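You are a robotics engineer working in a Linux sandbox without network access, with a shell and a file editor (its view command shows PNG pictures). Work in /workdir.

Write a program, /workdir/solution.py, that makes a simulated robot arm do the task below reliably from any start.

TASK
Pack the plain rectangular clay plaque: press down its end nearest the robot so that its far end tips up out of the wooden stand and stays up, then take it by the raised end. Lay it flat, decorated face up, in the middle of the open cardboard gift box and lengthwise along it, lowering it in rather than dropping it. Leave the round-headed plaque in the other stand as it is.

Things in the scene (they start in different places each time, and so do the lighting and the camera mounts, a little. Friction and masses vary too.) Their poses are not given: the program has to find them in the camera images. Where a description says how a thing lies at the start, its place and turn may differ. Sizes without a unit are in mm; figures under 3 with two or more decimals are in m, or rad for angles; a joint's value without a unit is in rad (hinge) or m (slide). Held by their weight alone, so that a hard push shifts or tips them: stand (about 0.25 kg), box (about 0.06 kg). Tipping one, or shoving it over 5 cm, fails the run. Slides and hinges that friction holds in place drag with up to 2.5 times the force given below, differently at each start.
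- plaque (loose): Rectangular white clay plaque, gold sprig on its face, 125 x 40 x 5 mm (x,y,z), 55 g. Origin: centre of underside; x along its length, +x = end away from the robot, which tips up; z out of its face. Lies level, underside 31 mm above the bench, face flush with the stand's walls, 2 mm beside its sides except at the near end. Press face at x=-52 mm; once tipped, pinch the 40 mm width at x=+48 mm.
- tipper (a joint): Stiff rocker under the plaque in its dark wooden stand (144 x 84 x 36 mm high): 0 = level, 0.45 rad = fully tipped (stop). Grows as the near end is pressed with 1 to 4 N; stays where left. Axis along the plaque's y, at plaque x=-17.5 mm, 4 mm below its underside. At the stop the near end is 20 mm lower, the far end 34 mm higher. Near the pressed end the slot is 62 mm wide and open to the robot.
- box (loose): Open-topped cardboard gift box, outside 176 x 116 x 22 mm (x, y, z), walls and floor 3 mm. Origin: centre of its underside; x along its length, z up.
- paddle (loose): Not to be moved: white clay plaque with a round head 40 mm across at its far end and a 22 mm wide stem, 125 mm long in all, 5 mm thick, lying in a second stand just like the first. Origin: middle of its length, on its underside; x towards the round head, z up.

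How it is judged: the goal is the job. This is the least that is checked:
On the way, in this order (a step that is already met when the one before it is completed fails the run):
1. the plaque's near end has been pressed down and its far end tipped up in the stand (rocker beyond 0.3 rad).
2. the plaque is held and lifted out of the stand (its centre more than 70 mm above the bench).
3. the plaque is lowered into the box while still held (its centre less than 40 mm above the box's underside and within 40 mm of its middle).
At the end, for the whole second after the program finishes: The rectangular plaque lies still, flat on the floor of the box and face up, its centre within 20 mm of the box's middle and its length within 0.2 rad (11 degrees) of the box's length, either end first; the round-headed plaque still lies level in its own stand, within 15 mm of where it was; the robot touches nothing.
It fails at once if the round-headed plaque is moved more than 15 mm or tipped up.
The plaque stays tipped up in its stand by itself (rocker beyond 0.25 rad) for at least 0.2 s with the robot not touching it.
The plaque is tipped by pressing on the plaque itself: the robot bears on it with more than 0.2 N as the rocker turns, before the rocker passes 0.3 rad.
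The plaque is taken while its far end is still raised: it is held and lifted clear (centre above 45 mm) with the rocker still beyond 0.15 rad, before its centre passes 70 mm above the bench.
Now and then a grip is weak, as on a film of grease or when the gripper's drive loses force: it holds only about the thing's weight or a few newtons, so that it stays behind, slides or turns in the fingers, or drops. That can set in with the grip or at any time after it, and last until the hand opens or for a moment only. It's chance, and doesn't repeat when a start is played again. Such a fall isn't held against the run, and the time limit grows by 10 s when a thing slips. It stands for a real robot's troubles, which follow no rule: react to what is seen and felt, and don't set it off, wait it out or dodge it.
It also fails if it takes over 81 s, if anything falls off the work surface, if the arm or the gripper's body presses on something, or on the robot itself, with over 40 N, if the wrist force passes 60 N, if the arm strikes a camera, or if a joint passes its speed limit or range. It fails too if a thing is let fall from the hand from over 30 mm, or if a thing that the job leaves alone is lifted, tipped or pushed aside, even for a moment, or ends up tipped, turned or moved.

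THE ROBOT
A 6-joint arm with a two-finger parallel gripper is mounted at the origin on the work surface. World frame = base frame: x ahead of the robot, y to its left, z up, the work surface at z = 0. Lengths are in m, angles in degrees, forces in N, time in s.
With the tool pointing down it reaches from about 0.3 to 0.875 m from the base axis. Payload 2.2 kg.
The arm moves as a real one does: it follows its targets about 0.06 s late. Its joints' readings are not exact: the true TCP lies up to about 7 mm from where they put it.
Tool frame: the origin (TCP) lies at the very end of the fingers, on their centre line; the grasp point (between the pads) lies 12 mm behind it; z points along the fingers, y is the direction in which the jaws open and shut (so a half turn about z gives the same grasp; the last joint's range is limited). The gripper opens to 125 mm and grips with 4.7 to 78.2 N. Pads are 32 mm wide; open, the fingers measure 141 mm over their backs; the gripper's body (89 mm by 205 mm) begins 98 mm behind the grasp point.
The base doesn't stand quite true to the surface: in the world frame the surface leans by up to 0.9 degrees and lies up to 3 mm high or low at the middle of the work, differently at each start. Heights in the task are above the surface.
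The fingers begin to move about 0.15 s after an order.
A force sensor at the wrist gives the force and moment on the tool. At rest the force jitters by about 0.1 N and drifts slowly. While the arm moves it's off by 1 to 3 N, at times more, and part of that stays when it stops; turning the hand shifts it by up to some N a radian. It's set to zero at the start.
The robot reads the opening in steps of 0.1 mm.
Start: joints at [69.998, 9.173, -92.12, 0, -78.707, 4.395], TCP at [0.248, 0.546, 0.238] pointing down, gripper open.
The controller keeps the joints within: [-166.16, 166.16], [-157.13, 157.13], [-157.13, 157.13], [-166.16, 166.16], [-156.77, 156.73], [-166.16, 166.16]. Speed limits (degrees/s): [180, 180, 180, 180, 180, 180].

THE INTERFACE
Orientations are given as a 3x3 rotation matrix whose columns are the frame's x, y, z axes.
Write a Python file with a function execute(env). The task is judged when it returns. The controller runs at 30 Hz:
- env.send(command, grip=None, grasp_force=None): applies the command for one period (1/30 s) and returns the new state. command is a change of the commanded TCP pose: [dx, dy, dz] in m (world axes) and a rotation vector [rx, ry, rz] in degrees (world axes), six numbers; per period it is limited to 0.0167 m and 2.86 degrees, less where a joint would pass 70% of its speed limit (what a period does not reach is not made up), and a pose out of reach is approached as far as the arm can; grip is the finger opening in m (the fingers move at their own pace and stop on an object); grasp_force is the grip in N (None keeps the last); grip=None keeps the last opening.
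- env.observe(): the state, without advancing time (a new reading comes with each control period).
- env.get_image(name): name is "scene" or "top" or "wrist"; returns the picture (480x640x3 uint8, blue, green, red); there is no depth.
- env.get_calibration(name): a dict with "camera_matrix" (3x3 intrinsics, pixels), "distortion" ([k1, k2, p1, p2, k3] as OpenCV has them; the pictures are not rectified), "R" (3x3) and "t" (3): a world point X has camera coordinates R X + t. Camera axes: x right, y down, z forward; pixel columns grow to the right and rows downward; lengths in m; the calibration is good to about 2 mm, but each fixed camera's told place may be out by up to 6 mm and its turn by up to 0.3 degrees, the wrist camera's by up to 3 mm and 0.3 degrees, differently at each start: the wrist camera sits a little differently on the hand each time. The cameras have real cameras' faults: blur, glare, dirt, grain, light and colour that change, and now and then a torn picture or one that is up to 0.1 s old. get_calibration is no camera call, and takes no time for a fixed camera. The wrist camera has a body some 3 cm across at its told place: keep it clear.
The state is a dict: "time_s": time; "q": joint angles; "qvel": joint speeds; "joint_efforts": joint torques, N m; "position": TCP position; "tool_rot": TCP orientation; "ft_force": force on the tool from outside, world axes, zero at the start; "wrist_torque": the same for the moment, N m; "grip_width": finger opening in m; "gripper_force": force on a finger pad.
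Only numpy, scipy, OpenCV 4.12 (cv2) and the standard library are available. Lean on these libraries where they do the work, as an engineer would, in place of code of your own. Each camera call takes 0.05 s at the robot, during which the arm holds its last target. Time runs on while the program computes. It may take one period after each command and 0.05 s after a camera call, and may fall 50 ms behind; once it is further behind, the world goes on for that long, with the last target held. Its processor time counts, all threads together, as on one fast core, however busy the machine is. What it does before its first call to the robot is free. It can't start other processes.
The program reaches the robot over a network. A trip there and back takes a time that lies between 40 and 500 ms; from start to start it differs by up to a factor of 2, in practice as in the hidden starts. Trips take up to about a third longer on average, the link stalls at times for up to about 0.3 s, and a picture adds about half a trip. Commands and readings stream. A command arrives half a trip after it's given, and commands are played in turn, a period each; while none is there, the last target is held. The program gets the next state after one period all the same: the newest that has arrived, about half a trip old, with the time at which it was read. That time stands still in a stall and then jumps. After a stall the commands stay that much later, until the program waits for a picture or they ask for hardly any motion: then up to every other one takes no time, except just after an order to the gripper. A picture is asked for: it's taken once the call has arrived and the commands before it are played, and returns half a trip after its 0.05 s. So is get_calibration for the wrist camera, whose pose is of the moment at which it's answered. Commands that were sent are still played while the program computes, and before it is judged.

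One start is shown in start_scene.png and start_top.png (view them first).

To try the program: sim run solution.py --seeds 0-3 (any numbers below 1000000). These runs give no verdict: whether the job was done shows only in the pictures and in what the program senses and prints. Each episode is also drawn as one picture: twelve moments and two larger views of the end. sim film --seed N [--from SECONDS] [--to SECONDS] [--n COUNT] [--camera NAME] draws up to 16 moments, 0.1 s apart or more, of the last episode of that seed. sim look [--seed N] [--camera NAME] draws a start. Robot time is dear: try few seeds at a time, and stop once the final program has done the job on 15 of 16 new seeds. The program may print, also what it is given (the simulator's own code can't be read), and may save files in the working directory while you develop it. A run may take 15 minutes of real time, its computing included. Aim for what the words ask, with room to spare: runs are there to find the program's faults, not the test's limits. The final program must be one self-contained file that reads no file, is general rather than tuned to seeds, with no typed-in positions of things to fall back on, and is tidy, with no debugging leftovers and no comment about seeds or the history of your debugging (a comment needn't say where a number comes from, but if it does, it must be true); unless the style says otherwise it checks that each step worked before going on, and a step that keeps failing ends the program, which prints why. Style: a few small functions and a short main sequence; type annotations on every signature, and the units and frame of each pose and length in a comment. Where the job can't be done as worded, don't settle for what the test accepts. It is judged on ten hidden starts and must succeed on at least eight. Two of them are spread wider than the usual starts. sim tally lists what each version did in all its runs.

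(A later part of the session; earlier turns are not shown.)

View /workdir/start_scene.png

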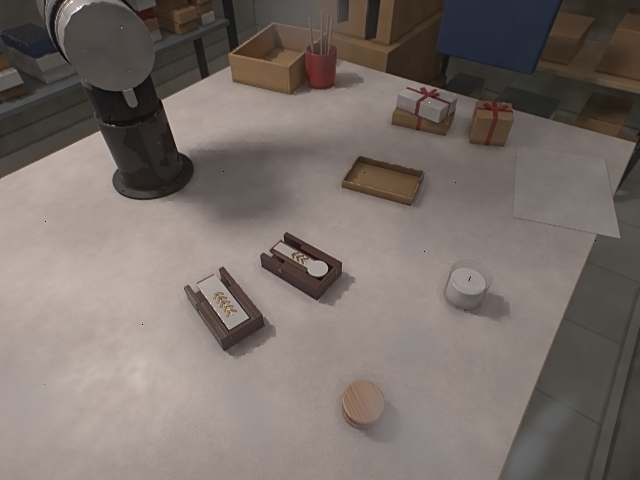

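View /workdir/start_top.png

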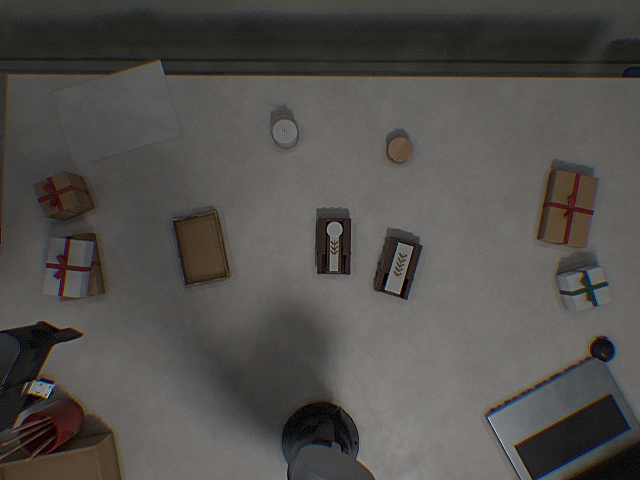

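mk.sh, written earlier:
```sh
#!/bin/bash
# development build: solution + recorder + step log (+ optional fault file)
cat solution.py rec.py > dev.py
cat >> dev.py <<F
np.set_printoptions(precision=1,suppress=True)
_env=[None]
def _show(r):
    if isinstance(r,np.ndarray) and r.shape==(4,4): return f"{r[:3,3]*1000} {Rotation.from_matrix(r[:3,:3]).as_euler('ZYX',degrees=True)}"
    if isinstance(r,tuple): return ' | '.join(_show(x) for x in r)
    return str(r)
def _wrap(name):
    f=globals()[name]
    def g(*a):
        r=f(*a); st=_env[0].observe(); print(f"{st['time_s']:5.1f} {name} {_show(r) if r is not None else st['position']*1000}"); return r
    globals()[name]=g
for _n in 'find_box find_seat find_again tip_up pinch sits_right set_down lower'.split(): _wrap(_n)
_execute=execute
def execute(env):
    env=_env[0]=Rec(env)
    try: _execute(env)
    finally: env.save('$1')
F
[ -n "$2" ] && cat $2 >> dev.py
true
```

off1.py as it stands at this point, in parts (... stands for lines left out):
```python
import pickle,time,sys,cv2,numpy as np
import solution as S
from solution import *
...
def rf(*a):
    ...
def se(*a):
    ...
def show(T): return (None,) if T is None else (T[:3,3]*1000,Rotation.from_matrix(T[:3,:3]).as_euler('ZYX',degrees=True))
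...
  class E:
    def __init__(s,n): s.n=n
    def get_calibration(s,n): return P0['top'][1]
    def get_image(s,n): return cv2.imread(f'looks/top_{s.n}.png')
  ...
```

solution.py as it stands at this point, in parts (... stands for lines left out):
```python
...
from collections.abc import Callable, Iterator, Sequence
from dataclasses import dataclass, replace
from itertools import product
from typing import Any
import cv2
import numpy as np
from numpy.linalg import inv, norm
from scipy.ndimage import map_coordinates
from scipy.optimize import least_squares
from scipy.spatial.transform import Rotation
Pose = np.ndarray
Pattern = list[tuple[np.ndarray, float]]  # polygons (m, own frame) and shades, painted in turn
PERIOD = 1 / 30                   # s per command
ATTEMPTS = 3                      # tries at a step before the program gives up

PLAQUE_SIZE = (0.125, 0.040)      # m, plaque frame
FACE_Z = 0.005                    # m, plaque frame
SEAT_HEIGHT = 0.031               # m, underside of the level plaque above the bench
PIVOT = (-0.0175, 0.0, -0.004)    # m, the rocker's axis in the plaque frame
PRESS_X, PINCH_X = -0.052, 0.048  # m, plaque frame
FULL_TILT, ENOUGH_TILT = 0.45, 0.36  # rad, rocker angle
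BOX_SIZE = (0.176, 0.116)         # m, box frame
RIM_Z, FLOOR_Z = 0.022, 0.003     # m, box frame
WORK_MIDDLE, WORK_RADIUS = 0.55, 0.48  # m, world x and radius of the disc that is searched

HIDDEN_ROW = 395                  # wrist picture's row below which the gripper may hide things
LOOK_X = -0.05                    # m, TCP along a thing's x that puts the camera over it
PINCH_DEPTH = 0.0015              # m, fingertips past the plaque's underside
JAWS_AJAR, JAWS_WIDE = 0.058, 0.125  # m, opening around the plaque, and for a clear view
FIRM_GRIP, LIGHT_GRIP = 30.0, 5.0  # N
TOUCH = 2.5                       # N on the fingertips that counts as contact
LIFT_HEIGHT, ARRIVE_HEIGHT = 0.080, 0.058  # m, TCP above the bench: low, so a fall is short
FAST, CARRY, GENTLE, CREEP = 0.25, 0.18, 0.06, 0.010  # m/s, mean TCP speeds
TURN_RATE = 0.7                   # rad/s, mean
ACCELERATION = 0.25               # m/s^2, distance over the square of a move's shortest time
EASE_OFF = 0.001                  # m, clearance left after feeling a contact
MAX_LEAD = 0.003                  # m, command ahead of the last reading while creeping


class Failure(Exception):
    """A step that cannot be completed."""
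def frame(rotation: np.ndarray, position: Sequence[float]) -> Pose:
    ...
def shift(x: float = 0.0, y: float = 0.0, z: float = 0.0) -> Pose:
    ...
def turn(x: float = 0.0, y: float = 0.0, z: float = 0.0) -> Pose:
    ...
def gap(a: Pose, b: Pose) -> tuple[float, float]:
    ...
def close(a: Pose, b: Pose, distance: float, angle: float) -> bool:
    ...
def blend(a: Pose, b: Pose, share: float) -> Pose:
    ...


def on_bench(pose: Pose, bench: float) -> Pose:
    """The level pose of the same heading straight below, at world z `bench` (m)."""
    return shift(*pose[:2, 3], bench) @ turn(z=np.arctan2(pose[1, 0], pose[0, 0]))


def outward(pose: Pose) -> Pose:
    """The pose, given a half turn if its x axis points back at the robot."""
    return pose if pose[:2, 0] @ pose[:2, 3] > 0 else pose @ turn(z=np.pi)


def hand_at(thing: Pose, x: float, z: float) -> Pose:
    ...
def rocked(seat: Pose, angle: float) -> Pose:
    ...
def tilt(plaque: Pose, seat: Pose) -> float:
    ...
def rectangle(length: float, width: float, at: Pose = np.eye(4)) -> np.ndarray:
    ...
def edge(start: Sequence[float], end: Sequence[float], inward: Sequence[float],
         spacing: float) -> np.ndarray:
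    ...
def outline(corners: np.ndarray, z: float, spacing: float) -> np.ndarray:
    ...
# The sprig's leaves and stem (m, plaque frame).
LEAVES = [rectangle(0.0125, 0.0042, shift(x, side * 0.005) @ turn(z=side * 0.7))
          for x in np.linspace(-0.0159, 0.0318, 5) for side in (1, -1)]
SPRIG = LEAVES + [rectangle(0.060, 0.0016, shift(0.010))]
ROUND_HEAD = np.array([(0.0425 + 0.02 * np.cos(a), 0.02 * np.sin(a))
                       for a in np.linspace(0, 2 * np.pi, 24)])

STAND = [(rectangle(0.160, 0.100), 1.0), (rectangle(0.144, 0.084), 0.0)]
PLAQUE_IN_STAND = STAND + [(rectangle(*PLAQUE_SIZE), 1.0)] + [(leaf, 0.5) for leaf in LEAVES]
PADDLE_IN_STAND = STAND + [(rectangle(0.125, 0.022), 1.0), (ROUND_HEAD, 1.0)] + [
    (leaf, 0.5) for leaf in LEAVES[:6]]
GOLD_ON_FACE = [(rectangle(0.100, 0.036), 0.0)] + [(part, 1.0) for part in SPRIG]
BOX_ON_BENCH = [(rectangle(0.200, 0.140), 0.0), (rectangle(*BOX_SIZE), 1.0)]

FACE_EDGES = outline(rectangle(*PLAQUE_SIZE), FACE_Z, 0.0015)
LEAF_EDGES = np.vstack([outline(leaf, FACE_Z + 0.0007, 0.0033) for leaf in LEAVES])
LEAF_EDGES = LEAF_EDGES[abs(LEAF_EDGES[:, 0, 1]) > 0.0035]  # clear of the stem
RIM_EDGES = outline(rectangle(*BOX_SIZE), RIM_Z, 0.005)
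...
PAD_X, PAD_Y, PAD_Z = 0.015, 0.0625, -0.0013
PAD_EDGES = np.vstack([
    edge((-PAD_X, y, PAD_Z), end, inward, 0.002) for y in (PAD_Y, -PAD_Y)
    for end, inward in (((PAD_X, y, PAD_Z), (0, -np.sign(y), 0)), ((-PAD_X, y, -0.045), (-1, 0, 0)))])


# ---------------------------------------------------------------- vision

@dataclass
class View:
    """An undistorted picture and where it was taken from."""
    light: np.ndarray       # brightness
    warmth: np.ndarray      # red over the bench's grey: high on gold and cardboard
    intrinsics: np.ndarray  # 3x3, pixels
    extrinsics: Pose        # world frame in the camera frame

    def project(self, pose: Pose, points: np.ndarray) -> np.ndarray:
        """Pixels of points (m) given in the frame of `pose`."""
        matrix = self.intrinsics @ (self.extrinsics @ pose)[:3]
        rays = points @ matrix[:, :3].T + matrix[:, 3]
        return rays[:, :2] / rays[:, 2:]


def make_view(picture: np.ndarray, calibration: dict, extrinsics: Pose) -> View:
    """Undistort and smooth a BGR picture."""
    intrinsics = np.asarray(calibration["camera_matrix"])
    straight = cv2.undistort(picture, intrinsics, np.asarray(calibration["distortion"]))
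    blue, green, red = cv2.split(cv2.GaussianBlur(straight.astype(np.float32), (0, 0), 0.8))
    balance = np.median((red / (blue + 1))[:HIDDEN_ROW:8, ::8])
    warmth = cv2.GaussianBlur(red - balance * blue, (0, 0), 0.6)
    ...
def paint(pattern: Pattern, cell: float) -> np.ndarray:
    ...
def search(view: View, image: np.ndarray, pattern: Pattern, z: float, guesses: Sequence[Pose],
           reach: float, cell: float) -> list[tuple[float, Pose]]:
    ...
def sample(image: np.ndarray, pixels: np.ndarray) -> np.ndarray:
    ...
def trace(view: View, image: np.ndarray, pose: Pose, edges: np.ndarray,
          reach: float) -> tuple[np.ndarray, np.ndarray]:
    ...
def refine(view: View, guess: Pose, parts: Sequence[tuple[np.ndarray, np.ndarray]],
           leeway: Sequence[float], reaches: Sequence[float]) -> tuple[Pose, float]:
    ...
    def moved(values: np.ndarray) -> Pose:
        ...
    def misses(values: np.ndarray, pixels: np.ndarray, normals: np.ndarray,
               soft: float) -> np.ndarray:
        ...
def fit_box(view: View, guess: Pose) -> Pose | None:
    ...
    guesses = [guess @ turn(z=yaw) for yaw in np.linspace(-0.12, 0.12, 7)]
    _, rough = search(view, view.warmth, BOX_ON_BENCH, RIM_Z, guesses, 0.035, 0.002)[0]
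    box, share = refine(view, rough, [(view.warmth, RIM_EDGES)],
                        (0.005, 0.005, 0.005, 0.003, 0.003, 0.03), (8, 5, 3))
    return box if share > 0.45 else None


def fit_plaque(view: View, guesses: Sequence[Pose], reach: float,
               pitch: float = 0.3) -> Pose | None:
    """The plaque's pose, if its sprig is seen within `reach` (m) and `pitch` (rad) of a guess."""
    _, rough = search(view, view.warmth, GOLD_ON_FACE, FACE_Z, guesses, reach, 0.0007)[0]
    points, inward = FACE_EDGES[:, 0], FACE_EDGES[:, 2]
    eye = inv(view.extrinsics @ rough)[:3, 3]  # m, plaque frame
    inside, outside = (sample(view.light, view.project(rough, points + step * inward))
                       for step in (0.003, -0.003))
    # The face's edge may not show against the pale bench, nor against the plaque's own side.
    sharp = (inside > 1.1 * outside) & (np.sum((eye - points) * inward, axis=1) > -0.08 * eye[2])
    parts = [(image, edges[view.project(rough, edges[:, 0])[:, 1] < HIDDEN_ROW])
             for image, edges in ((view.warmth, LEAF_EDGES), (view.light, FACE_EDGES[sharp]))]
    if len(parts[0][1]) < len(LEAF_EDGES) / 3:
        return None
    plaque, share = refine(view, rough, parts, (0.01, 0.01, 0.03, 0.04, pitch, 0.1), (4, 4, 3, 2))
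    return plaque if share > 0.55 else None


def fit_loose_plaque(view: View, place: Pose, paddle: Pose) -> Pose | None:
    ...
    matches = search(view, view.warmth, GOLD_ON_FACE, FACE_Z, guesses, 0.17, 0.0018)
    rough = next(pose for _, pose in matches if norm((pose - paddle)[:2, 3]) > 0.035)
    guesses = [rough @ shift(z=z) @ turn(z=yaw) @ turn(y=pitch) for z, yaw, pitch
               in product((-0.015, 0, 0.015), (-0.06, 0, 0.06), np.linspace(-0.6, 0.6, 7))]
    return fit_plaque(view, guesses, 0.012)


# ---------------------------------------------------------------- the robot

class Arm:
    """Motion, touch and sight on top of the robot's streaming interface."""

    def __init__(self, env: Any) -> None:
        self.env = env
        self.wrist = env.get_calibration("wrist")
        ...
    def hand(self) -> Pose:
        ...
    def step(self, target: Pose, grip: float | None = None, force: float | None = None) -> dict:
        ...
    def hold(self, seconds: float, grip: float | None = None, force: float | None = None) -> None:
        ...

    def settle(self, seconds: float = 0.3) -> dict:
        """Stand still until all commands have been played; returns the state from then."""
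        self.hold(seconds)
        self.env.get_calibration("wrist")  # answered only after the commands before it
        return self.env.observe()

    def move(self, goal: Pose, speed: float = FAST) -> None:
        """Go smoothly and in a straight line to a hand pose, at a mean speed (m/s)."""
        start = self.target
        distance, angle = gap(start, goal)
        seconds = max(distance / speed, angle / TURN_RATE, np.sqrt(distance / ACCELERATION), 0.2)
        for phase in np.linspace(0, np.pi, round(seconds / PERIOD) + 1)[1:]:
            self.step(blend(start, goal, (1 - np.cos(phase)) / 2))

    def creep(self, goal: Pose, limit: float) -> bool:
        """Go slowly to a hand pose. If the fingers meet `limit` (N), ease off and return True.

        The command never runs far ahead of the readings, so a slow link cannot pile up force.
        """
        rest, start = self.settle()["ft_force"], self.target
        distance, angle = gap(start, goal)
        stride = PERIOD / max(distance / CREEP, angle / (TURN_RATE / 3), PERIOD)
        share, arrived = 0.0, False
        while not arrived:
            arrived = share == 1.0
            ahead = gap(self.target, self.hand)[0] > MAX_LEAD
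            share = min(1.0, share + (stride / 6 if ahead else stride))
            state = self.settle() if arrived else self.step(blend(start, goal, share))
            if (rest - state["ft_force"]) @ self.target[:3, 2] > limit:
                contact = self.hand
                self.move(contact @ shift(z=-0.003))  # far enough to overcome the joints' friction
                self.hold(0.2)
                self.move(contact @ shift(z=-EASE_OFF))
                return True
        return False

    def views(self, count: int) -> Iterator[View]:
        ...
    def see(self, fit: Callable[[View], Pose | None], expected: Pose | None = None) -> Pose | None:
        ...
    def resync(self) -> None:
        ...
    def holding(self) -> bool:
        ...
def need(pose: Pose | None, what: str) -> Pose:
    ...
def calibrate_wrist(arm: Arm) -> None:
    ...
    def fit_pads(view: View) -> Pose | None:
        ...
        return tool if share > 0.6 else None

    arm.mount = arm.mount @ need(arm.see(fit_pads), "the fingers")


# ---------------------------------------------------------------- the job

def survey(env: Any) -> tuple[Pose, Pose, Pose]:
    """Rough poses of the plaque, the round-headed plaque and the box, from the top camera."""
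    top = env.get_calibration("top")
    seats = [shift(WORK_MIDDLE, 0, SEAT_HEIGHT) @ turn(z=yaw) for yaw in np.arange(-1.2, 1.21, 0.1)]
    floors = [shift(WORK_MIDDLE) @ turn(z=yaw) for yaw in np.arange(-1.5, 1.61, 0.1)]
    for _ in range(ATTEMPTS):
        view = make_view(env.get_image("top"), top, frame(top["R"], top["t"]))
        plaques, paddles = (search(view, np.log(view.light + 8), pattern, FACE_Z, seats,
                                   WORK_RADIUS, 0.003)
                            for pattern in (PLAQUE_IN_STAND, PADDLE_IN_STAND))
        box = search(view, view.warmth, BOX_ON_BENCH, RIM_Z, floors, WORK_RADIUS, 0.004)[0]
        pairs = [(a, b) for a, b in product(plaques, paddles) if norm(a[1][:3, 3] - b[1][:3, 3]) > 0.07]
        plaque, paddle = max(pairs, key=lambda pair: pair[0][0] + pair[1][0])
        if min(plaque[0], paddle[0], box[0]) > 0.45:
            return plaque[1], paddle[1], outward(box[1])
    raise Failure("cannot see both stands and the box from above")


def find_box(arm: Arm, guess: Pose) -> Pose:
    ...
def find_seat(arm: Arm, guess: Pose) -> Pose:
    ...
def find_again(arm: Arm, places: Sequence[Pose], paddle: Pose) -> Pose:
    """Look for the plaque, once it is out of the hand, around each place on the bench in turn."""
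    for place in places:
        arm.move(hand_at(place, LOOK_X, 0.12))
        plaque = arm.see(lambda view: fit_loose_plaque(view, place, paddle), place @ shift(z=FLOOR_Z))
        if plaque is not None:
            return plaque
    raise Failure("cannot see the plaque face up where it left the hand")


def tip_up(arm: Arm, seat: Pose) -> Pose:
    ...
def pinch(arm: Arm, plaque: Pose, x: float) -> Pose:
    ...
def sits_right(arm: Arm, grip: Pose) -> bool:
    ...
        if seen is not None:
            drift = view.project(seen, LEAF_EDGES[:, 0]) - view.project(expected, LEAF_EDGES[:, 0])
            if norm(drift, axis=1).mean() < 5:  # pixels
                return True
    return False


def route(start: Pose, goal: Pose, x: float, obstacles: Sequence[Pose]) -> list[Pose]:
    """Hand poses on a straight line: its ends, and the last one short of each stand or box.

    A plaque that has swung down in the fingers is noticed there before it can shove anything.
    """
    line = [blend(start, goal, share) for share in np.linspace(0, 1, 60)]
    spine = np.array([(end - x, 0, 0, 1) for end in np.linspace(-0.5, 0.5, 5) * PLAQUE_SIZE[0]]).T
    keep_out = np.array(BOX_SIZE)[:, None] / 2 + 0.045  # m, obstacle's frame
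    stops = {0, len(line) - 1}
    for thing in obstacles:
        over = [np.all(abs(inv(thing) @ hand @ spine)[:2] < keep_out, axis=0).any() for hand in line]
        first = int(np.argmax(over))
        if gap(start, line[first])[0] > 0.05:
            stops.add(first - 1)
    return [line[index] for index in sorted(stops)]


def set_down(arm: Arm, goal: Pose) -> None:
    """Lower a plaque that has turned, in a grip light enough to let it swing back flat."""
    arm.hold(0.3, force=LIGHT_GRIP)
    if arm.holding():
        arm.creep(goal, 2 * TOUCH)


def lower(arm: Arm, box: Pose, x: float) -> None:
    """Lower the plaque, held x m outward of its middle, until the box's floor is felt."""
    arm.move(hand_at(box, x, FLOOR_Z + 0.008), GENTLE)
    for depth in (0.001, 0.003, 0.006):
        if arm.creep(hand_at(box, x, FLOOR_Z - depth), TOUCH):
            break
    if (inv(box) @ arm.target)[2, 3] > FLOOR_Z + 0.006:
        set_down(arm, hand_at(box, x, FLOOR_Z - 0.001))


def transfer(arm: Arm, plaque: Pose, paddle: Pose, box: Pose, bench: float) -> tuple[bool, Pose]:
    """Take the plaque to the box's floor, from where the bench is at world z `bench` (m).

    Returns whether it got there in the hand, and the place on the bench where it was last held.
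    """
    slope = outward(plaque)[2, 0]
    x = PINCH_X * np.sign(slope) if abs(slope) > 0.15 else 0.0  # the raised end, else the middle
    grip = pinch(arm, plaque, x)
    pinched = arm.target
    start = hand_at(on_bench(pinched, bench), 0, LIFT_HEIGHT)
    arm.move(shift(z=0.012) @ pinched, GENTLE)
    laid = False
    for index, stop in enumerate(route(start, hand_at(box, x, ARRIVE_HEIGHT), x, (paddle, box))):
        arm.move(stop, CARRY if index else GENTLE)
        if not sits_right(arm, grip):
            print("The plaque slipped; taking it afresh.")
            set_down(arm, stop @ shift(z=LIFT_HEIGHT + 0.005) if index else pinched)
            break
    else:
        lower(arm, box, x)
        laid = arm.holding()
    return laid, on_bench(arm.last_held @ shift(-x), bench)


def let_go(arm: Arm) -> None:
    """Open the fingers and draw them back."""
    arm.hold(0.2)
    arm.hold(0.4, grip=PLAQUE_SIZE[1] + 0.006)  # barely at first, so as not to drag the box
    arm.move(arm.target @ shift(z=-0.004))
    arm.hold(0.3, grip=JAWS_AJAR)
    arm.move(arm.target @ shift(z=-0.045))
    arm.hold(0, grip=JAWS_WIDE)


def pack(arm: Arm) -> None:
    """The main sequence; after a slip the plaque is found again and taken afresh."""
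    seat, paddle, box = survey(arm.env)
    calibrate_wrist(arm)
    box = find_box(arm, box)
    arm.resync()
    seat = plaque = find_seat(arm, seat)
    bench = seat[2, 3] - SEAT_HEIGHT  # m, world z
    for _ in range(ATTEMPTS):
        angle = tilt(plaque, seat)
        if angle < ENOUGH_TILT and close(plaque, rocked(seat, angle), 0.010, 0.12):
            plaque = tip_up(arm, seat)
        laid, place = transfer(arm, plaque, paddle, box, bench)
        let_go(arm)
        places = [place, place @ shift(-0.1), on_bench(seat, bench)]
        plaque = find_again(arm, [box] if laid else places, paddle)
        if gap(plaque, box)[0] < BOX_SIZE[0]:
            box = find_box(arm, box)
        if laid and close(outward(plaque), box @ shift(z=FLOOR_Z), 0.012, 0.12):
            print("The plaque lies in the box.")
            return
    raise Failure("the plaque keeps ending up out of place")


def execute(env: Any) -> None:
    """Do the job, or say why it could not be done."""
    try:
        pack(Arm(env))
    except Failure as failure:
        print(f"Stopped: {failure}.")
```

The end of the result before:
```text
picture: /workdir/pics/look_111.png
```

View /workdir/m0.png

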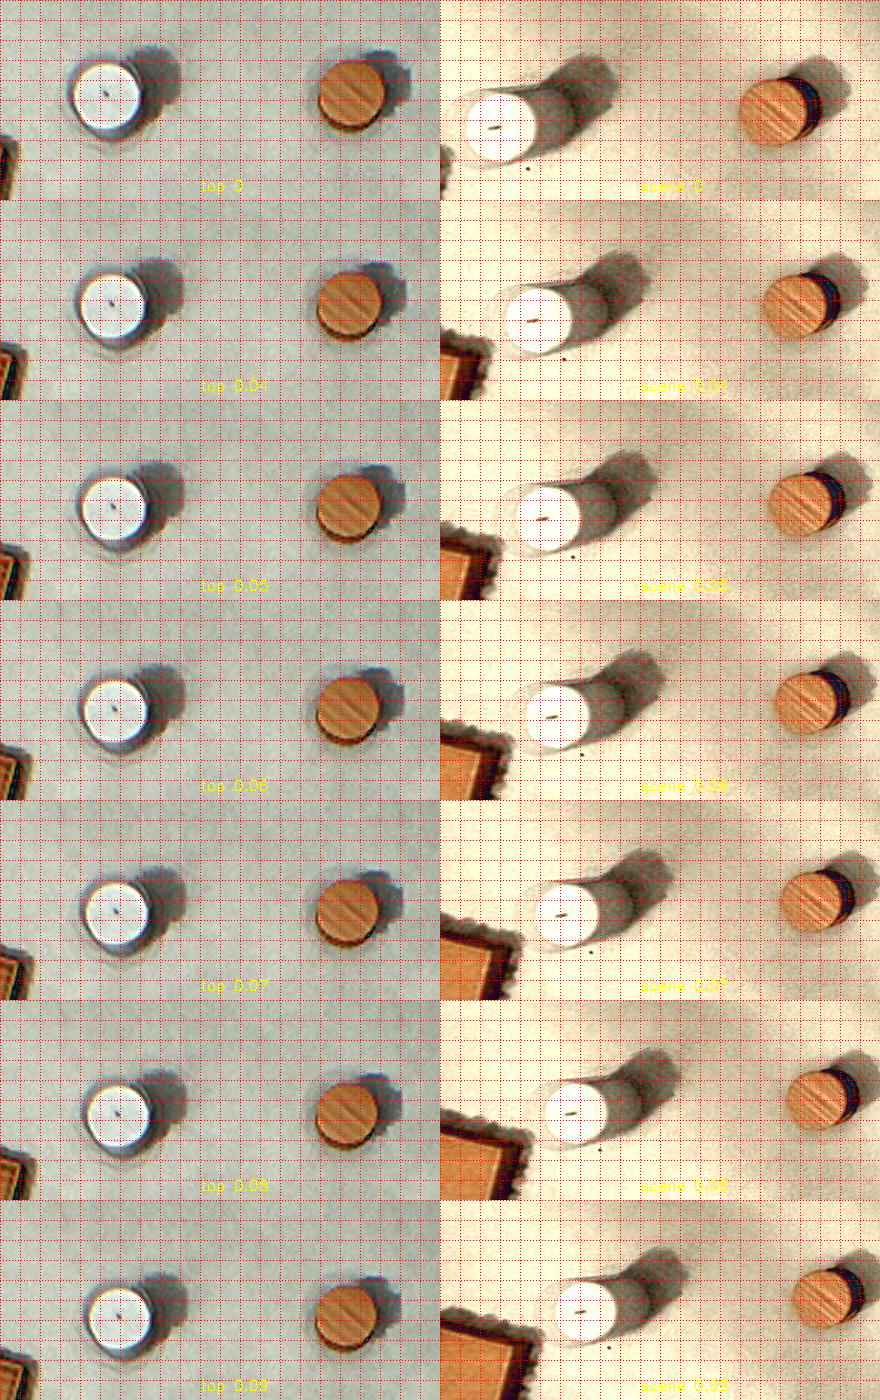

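```bash
cd /workdir; python3 - <<'E'
s=open('solution.py').read()
# revert the unneeded pitch option
s=s.replace('''def fit_plaque(view: View, guesses: Sequence[Pose], reach: float,
               pitch: float = 0.3) -> Pose | None:
    """The plaque's pose, if its sprig is seen within `reach` (m) and `pitch` (rad) of a guess."""''','''def fit_plaque(view: View, guesses: Sequence[Pose], reach: float) -> Pose | None:
    """The plaque's pose, if its decorated face is seen within `reach` (m) of a guess."""''')
s=s.replace("0.04, pitch, 0.1)","0.04, 0.3, 0.1)")
# paces
s=s.replace('''FAST, CARRY, GENTLE, CREEP = 0.25, 0.18, 0.06, 0.010  # m/s, mean TCP speeds
TURN_RATE = 0.7                   # rad/s, mean
''','''FAST, CARRY, GENTLE, CREEP = (0.25, 0.7), (0.18, 0.5), (0.06, 0.35), (0.01, 0.2)  # m/s, rad/s
''')
s=s.replace('''speed: float = FAST) -> None:
        """Go smoothly and in a straight line to a hand pose, at a mean speed (m/s)."""
        start = self.target
        distance, angle = gap(start, goal)
        seconds = max(distance / speed, angle / TURN_RATE, np.sqrt(distance / ACCELERATION), 0.2)
''','''pace: tuple[float, float] = FAST) -> None:
        """Go smoothly and in a straight line to a hand pose, at a mean pace (m/s, rad/s)."""
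        start = self.target
        way = gap(start, goal)
        seconds = max(*np.divide(way, pace), np.sqrt(way[0] / ACCELERATION), 0.2)
''')
s=s.replace('''        distance, angle = gap(start, goal)
        stride = PERIOD / max(distance / CREEP, angle / (TURN_RATE / 3), PERIOD)
''','''        stride = PERIOD / max(*np.divide(gap(start, goal), CREEP), PERIOD)
''')
s=s.replace('''LIFT_HEIGHT, ARRIVE_HEIGHT = 0.080, 0.058  # m, TCP above the bench: low, so a fall is short
''','''LOW_ROUTE = (0.080, 0.058)        # m, TCP above the bench at start and end: a fall is short
HIGH_ROUTE = (0.100, 0.100)       # m, the same when there is clutter to pass over
''')
s=s.replace('''# ---------------------------------------------------------------- the robot
''','''def find_clutter(view: View, known: Sequence[tuple[Pose, Sequence[float]]]) -> np.ndarray:
    """World points (m) where something marks the bench, apart from the known (pose, size)."""
    cells = np.mgrid[-WORK_RADIUS:WORK_RADIUS:0.005, -WORK_RADIUS:WORK_RADIUS:0.005].reshape(2, -1)
    points = np.c_[cells[0] + WORK_MIDDLE, cells[1], np.full(cells.shape[1], SEAT_HEIGHT)]
    shade = np.log(view.light + 8)
    marks = abs(cv2.GaussianBlur(shade, (0, 0), 1.2) - cv2.GaussianBlur(shade, (0, 0), 3.5))
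    points = points[sample(marks, view.project(np.eye(4), points)) > 0.04]
    for pose, size in known:
        points = points[~within(points, pose, size, 0.035)]
    return points


# ---------------------------------------------------------------- the robot
''')
s=s.replace('''def outward(''','''def within(points: np.ndarray, thing: Pose, size: Sequence[float], margin: float) -> np.ndarray:
    """Which world points (m) lie over a thing's footprint (m) widened by a margin (m)."""
    local = (points - thing[:3, 3]) @ thing[:3, :2]
    return np.all(abs(local) < np.divide(size, 2) + margin, axis=-1)


def outward(''')
s=s.replace("BOX_SIZE = (0.176","STAND_SIZE = (0.144, 0.084)       # m, about the level plaque's frame\nBOX_SIZE = (0.176",1)
s=s.replace("(rectangle(0.144, 0.084), 0.0)","(rectangle(*STAND_SIZE), 0.0)")
s=s.replace('''def survey(env: Any) -> tuple[Pose, Pose, Pose]:
    """Rough poses of the plaque, the round-headed plaque and the box, from the top camera."""''','''@dataclass
class Scene:
    """Where things are, in the world frame (m)."""
    seat: Pose           # the plaque lying level in its stand
    paddle: Pose         # the round-headed plaque
    box: Pose
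    clutter: np.ndarray  # points on anything else

    @property
    def bench(self) -> float:
        """World z (m) of the bench at the plaque's stand."""
        return self.seat[2, 3] - SEAT_HEIGHT


def survey(env: Any) -> Scene:
    """The scene, roughly, from the top camera."""''')
s=s.replace('''            return plaque[1], paddle[1], outward(box[1])
''','''            known = [(plaque[1], STAND_SIZE), (paddle[1], STAND_SIZE), (box[1], BOX_SIZE)]
            return Scene(plaque[1], paddle[1], outward(box[1]), find_clutter(view, known))
''')
a=s.index("def route("); b=s.index("def set_down(")
s=s[:a]+'''def route(pinched: Pose, x: float, scene: Scene) -> list[Pose]:
    """Hand poses at which to check the grip, from above the pinch to above the box.

    There is one just short of the other stand and of the box, so that a plaque that has swung
    down in the fingers is noticed before it shoves them. It is held x m outward of its middle.
    """
    for first, last in (LOW_ROUTE, HIGH_ROUTE):
        start = hand_at(on_bench(pinched, scene.bench), 0, first)
        line = [blend(start, hand_at(scene.box, x, last), share) for share in np.linspace(0, 1, 60)]
        if not any(within(scene.clutter, hand @ shift(-x), PLAQUE_SIZE, 0.04).any() for hand in line):
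            break
    spines = np.array([[(hand @ shift(along - x))[:3, 3] for hand in line]
                       for along in np.linspace(-0.5, 0.5, 5) * PLAQUE_SIZE[0]])
    stops = {0, len(line) - 1}
    for thing, size in ((scene.paddle, STAND_SIZE), (scene.box, BOX_SIZE)):
        over = int(np.argmax(within(spines, thing, size, 0.05).any(axis=0)))
        if gap(start, line[over])[0] > 0.05:
            stops.add(over - 1)
    return [line[index] for index in sorted(stops)]


'''+s[b:]
a=s.index("def transfer("); b=s.index("def execute(")
s=s[:a]+'''def let_go(arm: Arm) -> None:
    """Open the fingers and draw them back."""
    arm.hold(0.2)
    arm.hold(0.4, grip=PLAQUE_SIZE[1] + 0.006)  # barely at first, so as not to drag the box
    arm.move(arm.target @ shift(z=-0.004))
    arm.hold(0.3, grip=JAWS_AJAR)
    arm.move(arm.target @ shift(z=-0.045))


def carry(arm: Arm, grip: Pose, x: float, scene: Scene) -> bool:
    """Lift the pinched plaque and take it over the box; if it slips, set it down instead."""
    pinched = arm.target
    arm.move(shift(z=0.012) @ pinched, GENTLE)
    for index, stop in enumerate(route(pinched, x, scene)):
        arm.move(stop, CARRY if index else GENTLE)
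        if not sits_right(arm, grip):
            print("The plaque slipped; taking it afresh.")
            ground = hand_at(on_bench(stop, scene.bench), 0, -0.012)
            set_down(arm, ground if index else pinched)
            return False
    return True


def transfer(arm: Arm, plaque: Pose, scene: Scene) -> tuple[bool, Pose]:
    """Try to lay the plaque in the box; returns whether it stayed in the hand, and its pose."""
    slope = outward(plaque)[2, 0]
    x = PINCH_X * np.sign(slope) if abs(slope) > 0.15 else 0.0  # the raised end, else the middle
    grip = pinch(arm, plaque, x)
    laid = carry(arm, grip, x, scene) and lower(arm, scene.box, x)
    place = on_bench(arm.last_held @ shift(-x), scene.bench)
    let_go(arm)
    places = [place, place @ shift(-0.1), on_bench(plaque, scene.bench)]
    return laid, find_again(arm, [scene.box] if laid else places, scene.paddle)


def pack(arm: Arm) -> None:
    """The main sequence; after a slip the plaque is found again and taken afresh."""
    scene = survey(arm.env)
    calibrate_wrist(arm)
    scene.box = find_box(arm, scene.box)
    arm.resync()
    scene.seat = plaque = find_seat(arm, scene.seat)
    for _ in range(ATTEMPTS + 1):
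        angle = tilt(plaque, scene.seat)
        if angle < ENOUGH_TILT and close(plaque, rocked(scene.seat, angle), 0.010, 0.12):
            plaque = tip_up(arm, scene.seat)
        laid, plaque = transfer(arm, plaque, scene)
        if gap(plaque, scene.box)[0] < BOX_SIZE[0]:
            scene.box = find_box(arm, scene.box)
        if laid and close(outward(plaque), scene.box @ shift(z=FLOOR_Z), 0.012, 0.12):
            print("The plaque lies in the box.")
            return
    raise Failure("the plaque keeps ending up out of place")


'''+s[b:]
s=s.replace('''def lower(arm: Arm, box: Pose, x: float) -> None:
    """Lower the plaque, held x m outward of its middle, until the box's floor is felt."""''','''def lower(arm: Arm, box: Pose, x: float) -> bool:
    """Lower the plaque, held x m outward of its middle, to the box's floor; False if it fell."""''')
s=s.replace('''        set_down(arm, hand_at(box, x, FLOOR_Z - 0.001))
''','''        set_down(arm, hand_at(box, x, FLOOR_Z - 0.001))
    return arm.holding()
''')
s=s.replace('''        arm.move(hand_at(place, LOOK_X, 0.12))
''','''        arm.move(hand_at(place, LOOK_X, 0.12))
        arm.hold(0.1, grip=JAWS_WIDE)
''')
open('solution.py','w').write(s)
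E
cat > off8.py <<'E'
from off1 import *
class E:
    def __init__(s,n): s.n=n
    def get_calibration(s,n): return P0['top'][1]
    def get_image(s,n): return cv2.imread(f'looks/top_{s.n}.png')
c=P0['top'][1]; tiles=[]; high=[]
for s in range(60):
    sc=survey(E(s)); im=E(s).get_image(0); v=make_view(im,c,frame(c['R'],c['t']))
    t=time.time(); r=route(hand_at(rocked(sc.seat,.45),.048,0),.048,sc); dt=time.time()-t
    for u in v.project(np.eye(4),sc.clutter): cv2.circle(im,tuple(map(int,u)),0,(0,0,255),-1)
    h=r[-1][2,3]>.08; high+= [s]*h
    for p in r:
        cv2.polylines(im,[np.int32(v.project(on_bench(p,.03)@shift(-.048),np.c_[rectangle(.125,.04),np.zeros(4)]))],True,(255,0,255) if h else (0,255,0))
    im=im[100:330,140:500].copy(); cv2.putText(im,str(s),(2,225),0,.5,(0,255,255)); tiles.append(im)
print(high,dt)
for k in range(2): cv2.imwrite(f'm{k}.png',np.vstack([np.hstack(tiles[30*k+5*r:30*k+5*r+5]) for r in range(6)]))
E
python3 off8.py
```

View /workdir/m0.png

View /workdir/m1.png

```text
Traceback (most recent call last):
  File "/workdir/off8.py", line 11, in <module>
    h=r[-1][2,3]>.08; high+= [s]*h
                             ~~~^~
TypeError: can't multiply sequence by non-int of type 'numpy.bool'
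```

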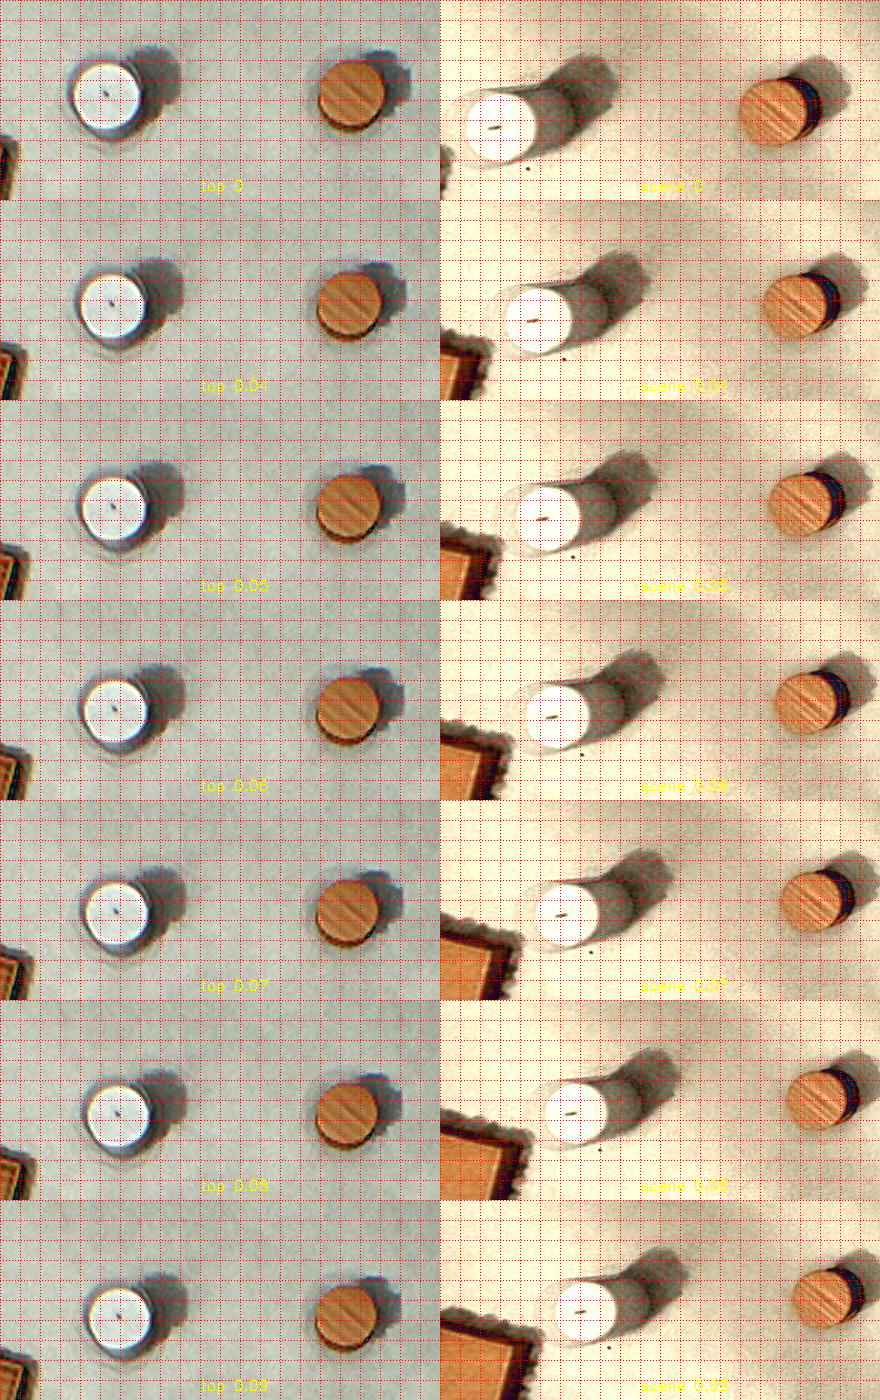

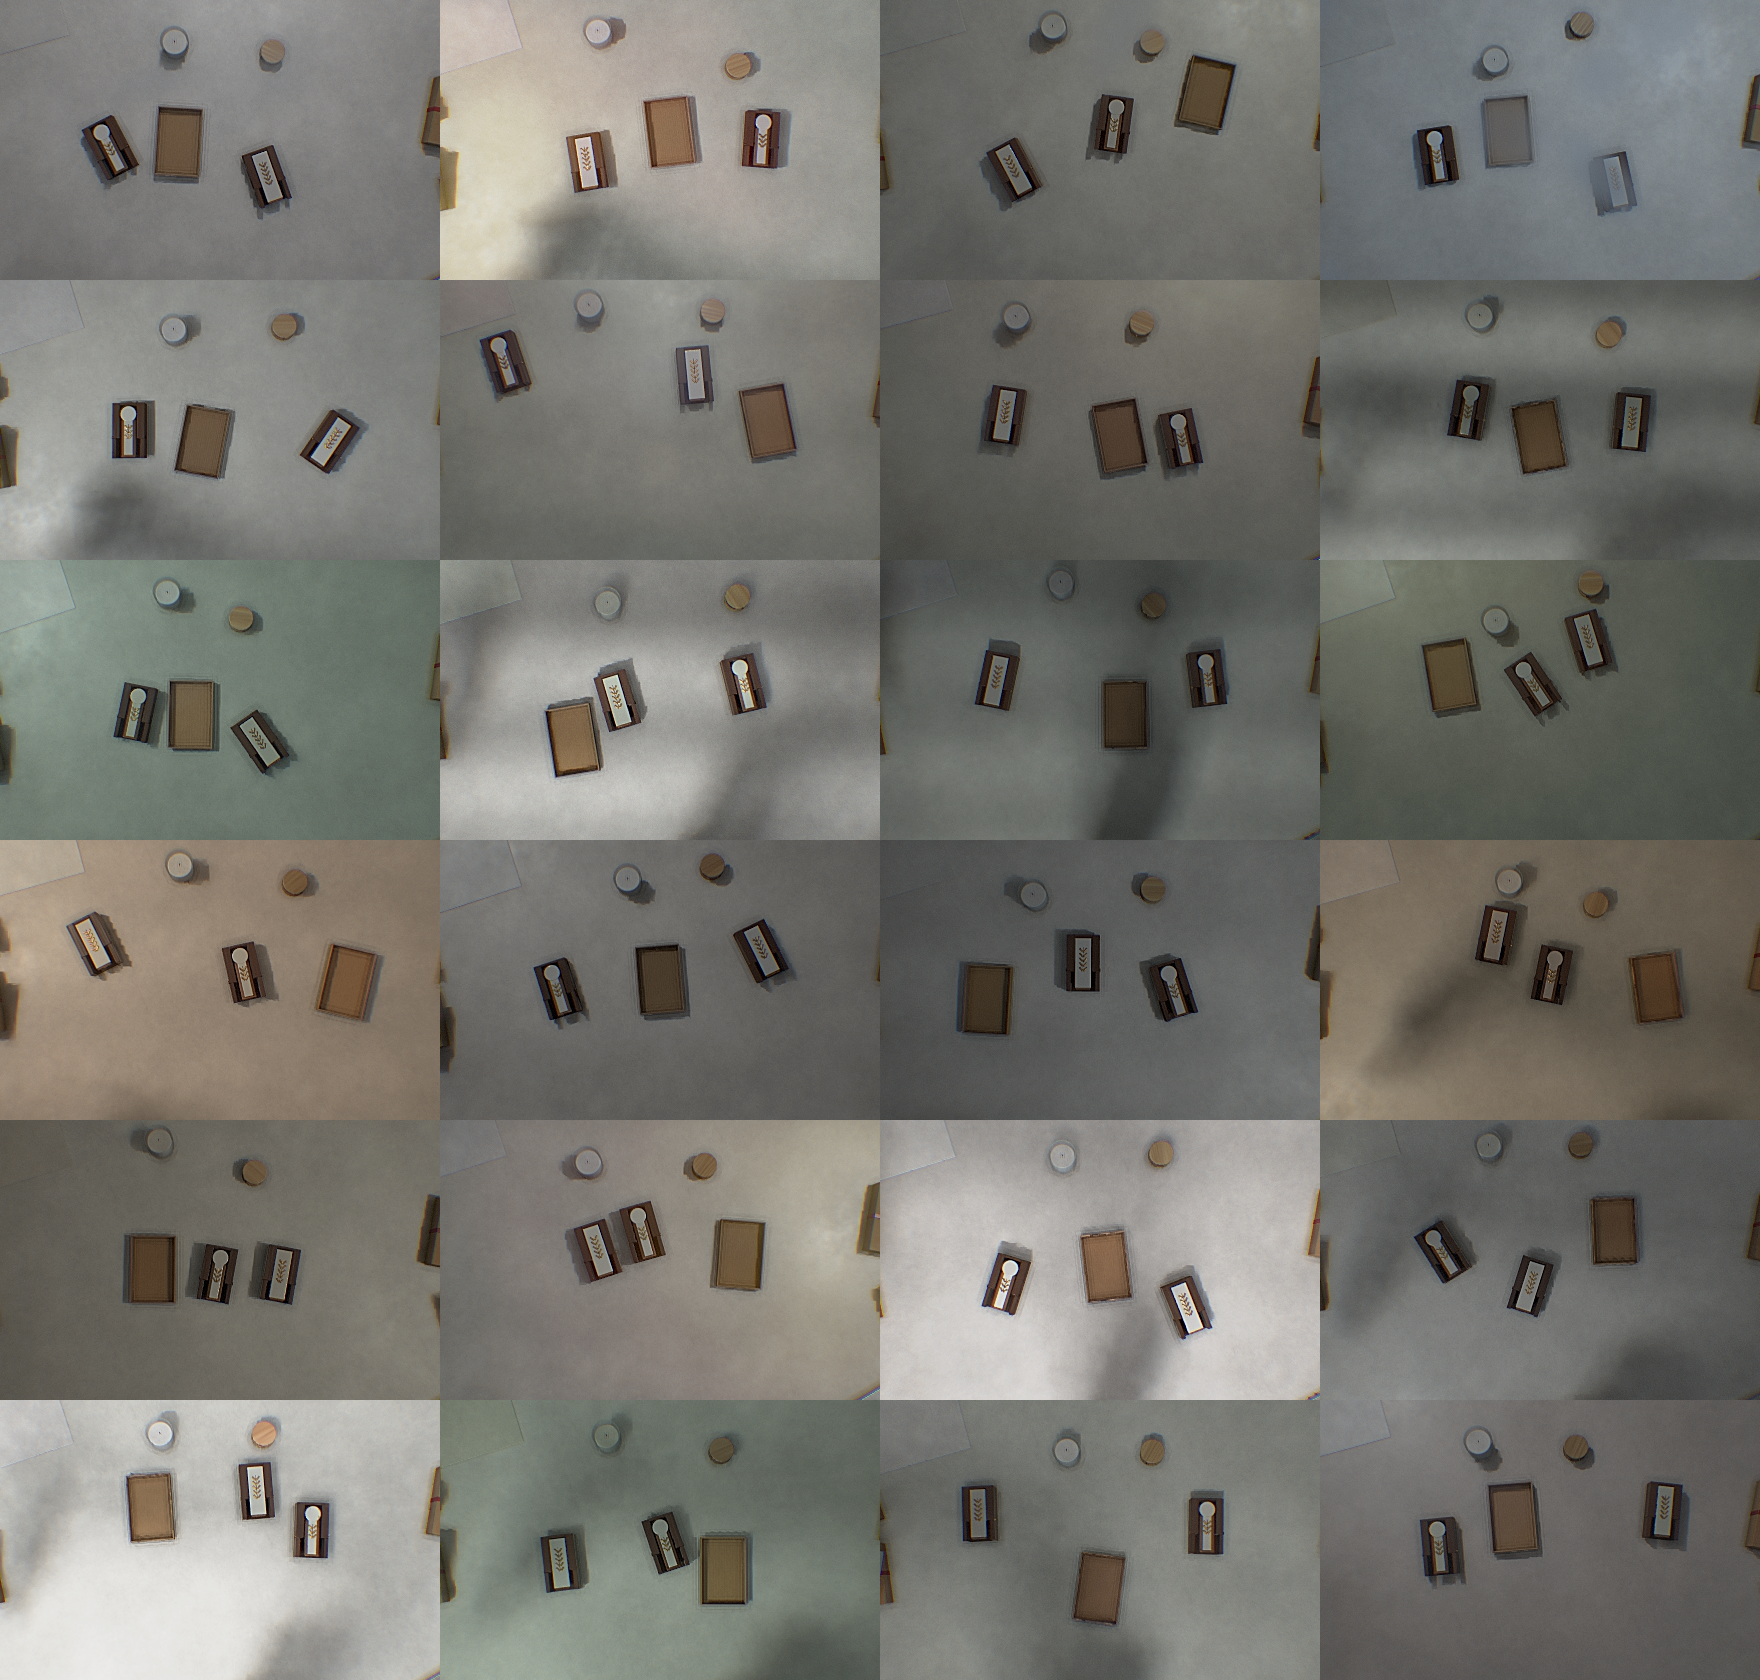

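```bash
cd /workdir; sed -i 's/h=r\[-1\]\[2,3\]>.08/h=bool(r[-1][2,3]>.08)/' off8.py; python3 off8.py
```

View /workdir/m1.png

```text
[2, 3, 5, 6, 12, 17, 19, 24, 27, 28, 29, 32, 34, 37, 42, 47, 48, 49, 50, 52, 55, 57] 0.007973909378051758
```

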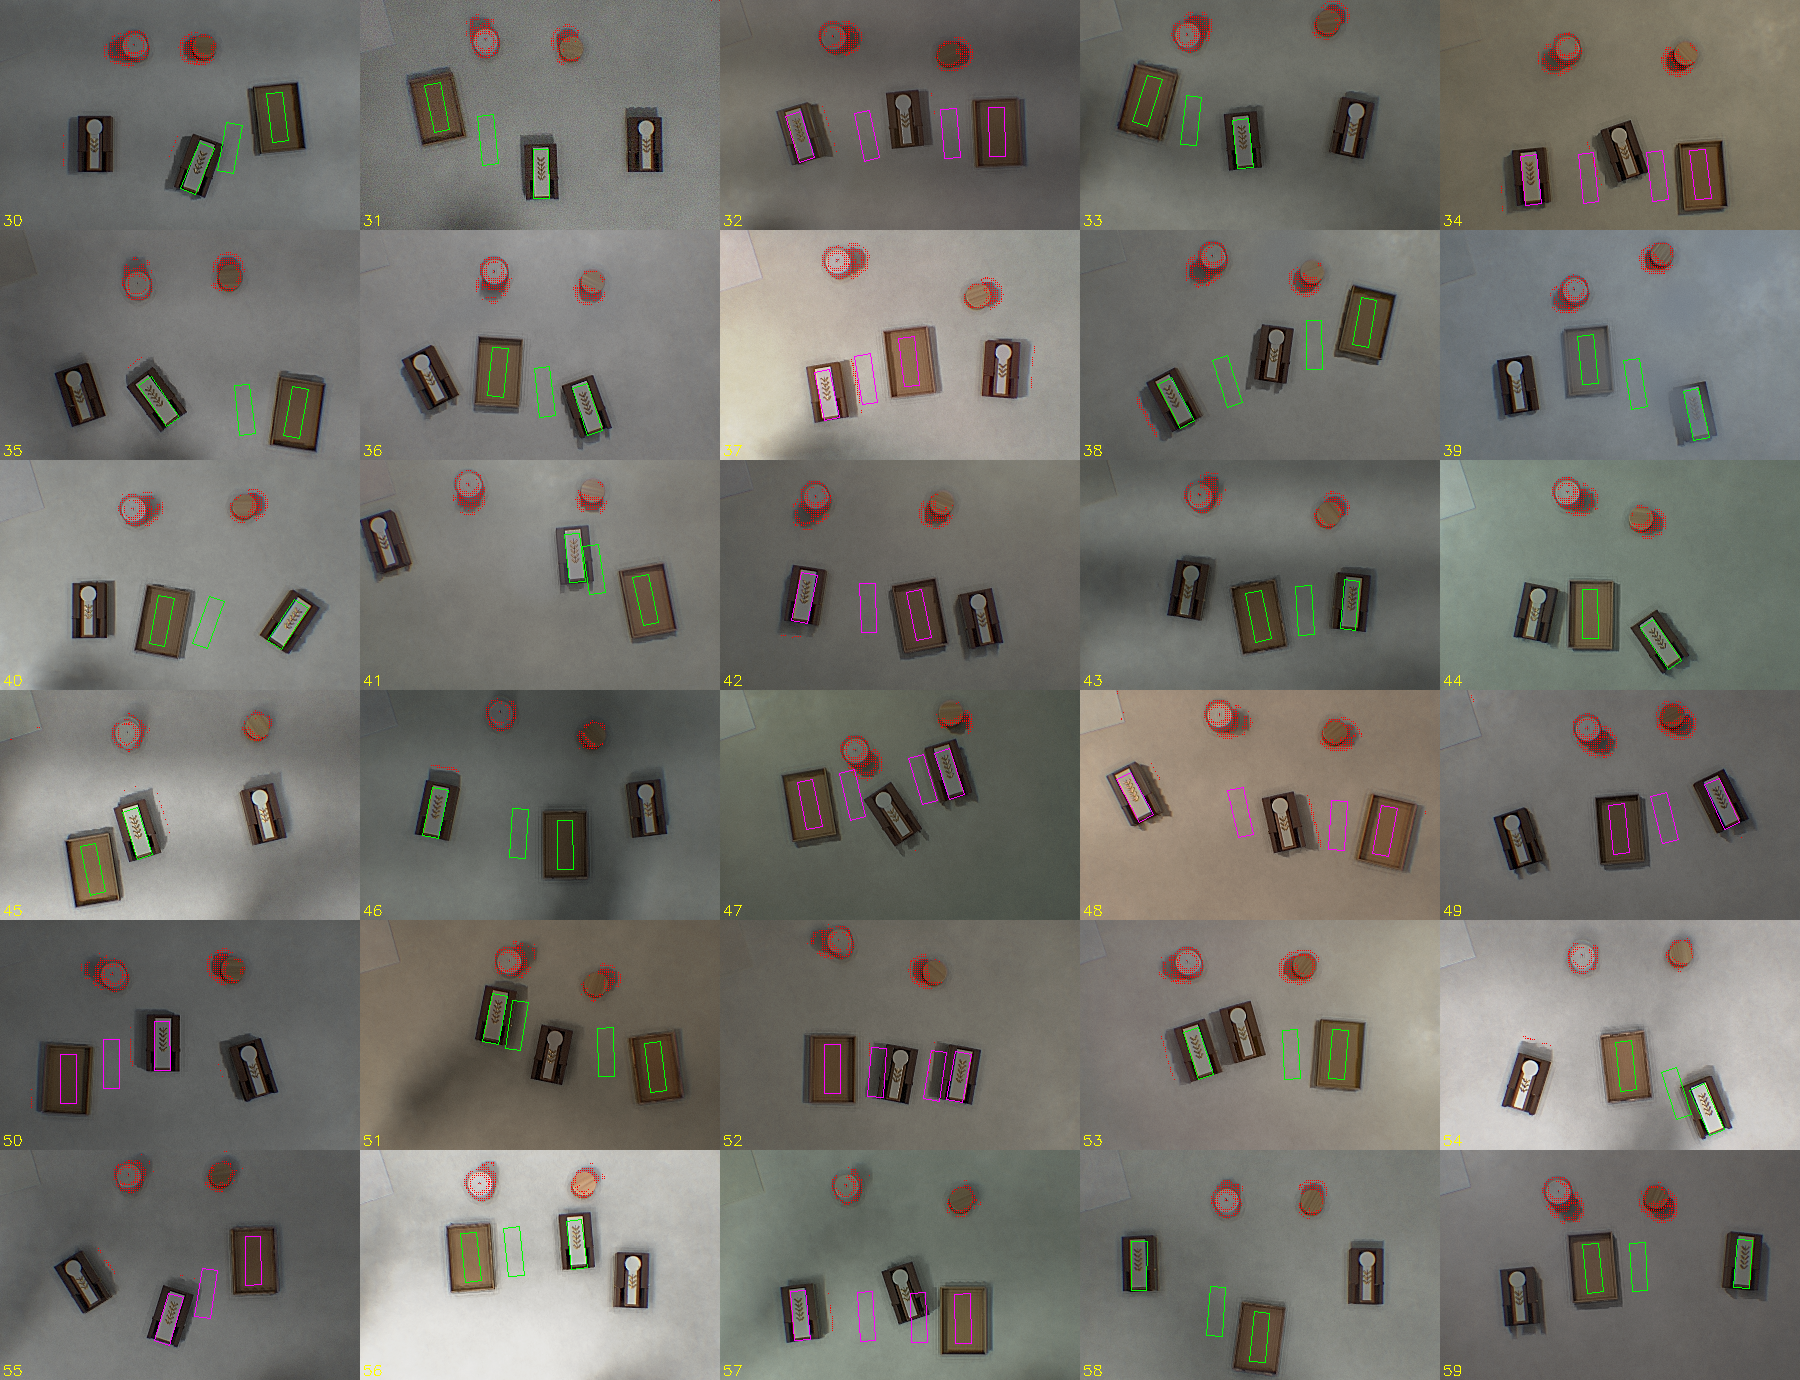

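```bash
cd /workdir; python3 - <<'E'
s=open('solution.py').read()
a=s.index("def route("); b=s.index("def set_down(")
s=s[:a]+'''def route(pinched: Pose, x: float, scene: Scene) -> list[Pose]:
    """Hand poses at which to check the grip, from above the pinch to above the box.

    There is one at the end of each stretch of bare bench, so that a plaque that has swung down
    in the fingers is noticed before it shoves anything. It is held x m outward of its middle.
    """
    start = on_bench(pinched, scene.bench) @ shift(-x)
    line = [blend(start, scene.box, share) for share in np.linspace(0, 1, 60)]  # under the plaque
    blocked = np.array([within(scene.clutter, spot, PLAQUE_SIZE, BERTH).any() for spot in line])
    heights = np.linspace(*HIGH_ROUTE if blocked.any() else LOW_ROUTE, len(line))
    spines = np.array([[spot[:3, 3] + along * spot[:3, 0] for spot in line]
                       for along in np.linspace(-0.5, 0.5, 5) * PLAQUE_SIZE[0]])
    for thing, size in scene.footprints:
        blocked |= within(spines, thing, size, BERTH).any(axis=0)
    stops = [0, *np.flatnonzero(~blocked[:-1] & blocked[1:]), -1]
    return [hand_at(line[index], x, heights[index]) for index in stops]


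'''+s[b:]
s=s.replace("FAST, CARRY","BERTH = 0.045                     # m, kept around things for the plaque and fingers\nFAST, CARRY",1)
s=s.replace("within(points, pose, size, 0.035)]","within(points, pose, size, 0.05)]  # with their shadows")
s=s.replace('''    clutter: np.ndarray  # points on anything else
''','''    clutter: np.ndarray  # points on anything else

    @property
    def footprints(self) -> list[tuple[Pose, tuple[float, float]]]:
        """Pose and size (m) of both stands and the box."""
        return [(self.seat, STAND_SIZE), (self.paddle, STAND_SIZE), (self.box, BOX_SIZE)]
''')
s=s.replace('''            known = [(plaque[1], STAND_SIZE), (paddle[1], STAND_SIZE), (box[1], BOX_SIZE)]
            return Scene(plaque[1], paddle[1], outward(box[1]), find_clutter(view, known))
''','''            scene = Scene(plaque[1], paddle[1], outward(box[1]), np.empty((0, 3)))
            return replace(scene, clutter=find_clutter(view, scene.footprints))
''')
open('solution.py','w').write(s)
E
python3 off8.py; ./mk.sh d; sim run dev.py --seeds 47 | grep -v 'sits_right True';  sim run dev.py --seeds 31| grep -v 'sits_right True'; sim run dev.py --seeds 39| grep -v 'sits_right True'
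```

```text
[6, 28, 38, 47, 51] 0.006349086761474609
seed 47: ran (38.11 s, 0.42 s of it while the program computed)
  peaks (forces smoothed over 0.04 s; joint_speed as a share of its limit): {'wrist_N': 10.06, 'joint_speed': 0.34}
  printed:
      5.6 find_box [582.2 238.1  -6.3] [ 9.2  0.  -0. ]
      8.9 find_seat [ 661.2 -120.4   25.4] [15.9 -0.1 -0.3]
     15.7 tip_up [ 656.2 -121.3   31.8] [ 15.7 -25.4  -0.2]
     21.0 pinch [-48.    0.   -1.5] [   0.    0. -180.]
     32.2 lower True
     35.7 find_again [581.  238.2  -4.8] [ 9.3  0.3 -0.3]
     36.6 find_box [582.  238.1  -6.8] [ 9.2  0.1 -0.1]
    The plaque lies in the box.
    saved d_273f
seed 47 drawn, picture: /workdir/pics/film_22_47.png
1 run
seed 31: ran (36.06 s, 0.42 s of it while the program computed)
  peaks (forces smoothed over 0.04 s; joint_speed as a share of its limit): {'wrist_N': 11.88, 'joint_speed': 0.37}
  printed:
      5.3 find_box [612.7 256.5  -0.7] [14.5 -0.1 -0. ]
      8.3 find_seat [453.9 -19.6  27.5] [ 3.8 -1.   0.3]
     14.7 tip_up [450.2 -20.1  34.5] [  3.7 -26.2   0.2]
     21.0 pinch [-48.    0.   -1.5] [   0.    0. -180.]
     30.2 lower True
     33.7 find_again [611.7 256.7   2.4] [14.4 -1.2  0.2]
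     34.6 find_box [612.6 256.6  -0.8] [14.5 -0.1 -0. ]
    The plaque lies in the box.
    saved d_014e
seed 31 drawn, picture: /workdir/pics/film_23_31.png
1 run
seed 39: ran (34.67 s, 0.42 s of it while the program computed)
  peaks (forces smoothed over 0.04 s; joint_speed as a share of its limit): {'wrist_N': 14.59, 'joint_speed': 0.37}
  printed:
      5.1 find_box [551.5  74.1  -2.1] [ 5.4 -0.1  0. ]
      8.0 find_seat [ 416.8 -202.1   25.5] [12.  -0.8  0.8]
     14.5 tip_up [ 412.3 -202.5   32.3] [ 11.  -26.2   1.3]
     19.6 pinch [-48.    0.   -1.5] [  0.   0. 180.]
     28.8 lower True
     32.2 find_again [549.9  75.4   1.2] [ 5.7 -0.5  0.8]
     33.2 find_box [551.7  74.1  -2.3] [ 5.4 -0.1  0.1]
    The plaque lies in the box.
    saved d_1489
seed 39 drawn, picture: /workdir/pics/film_24_39.png
1 run
```

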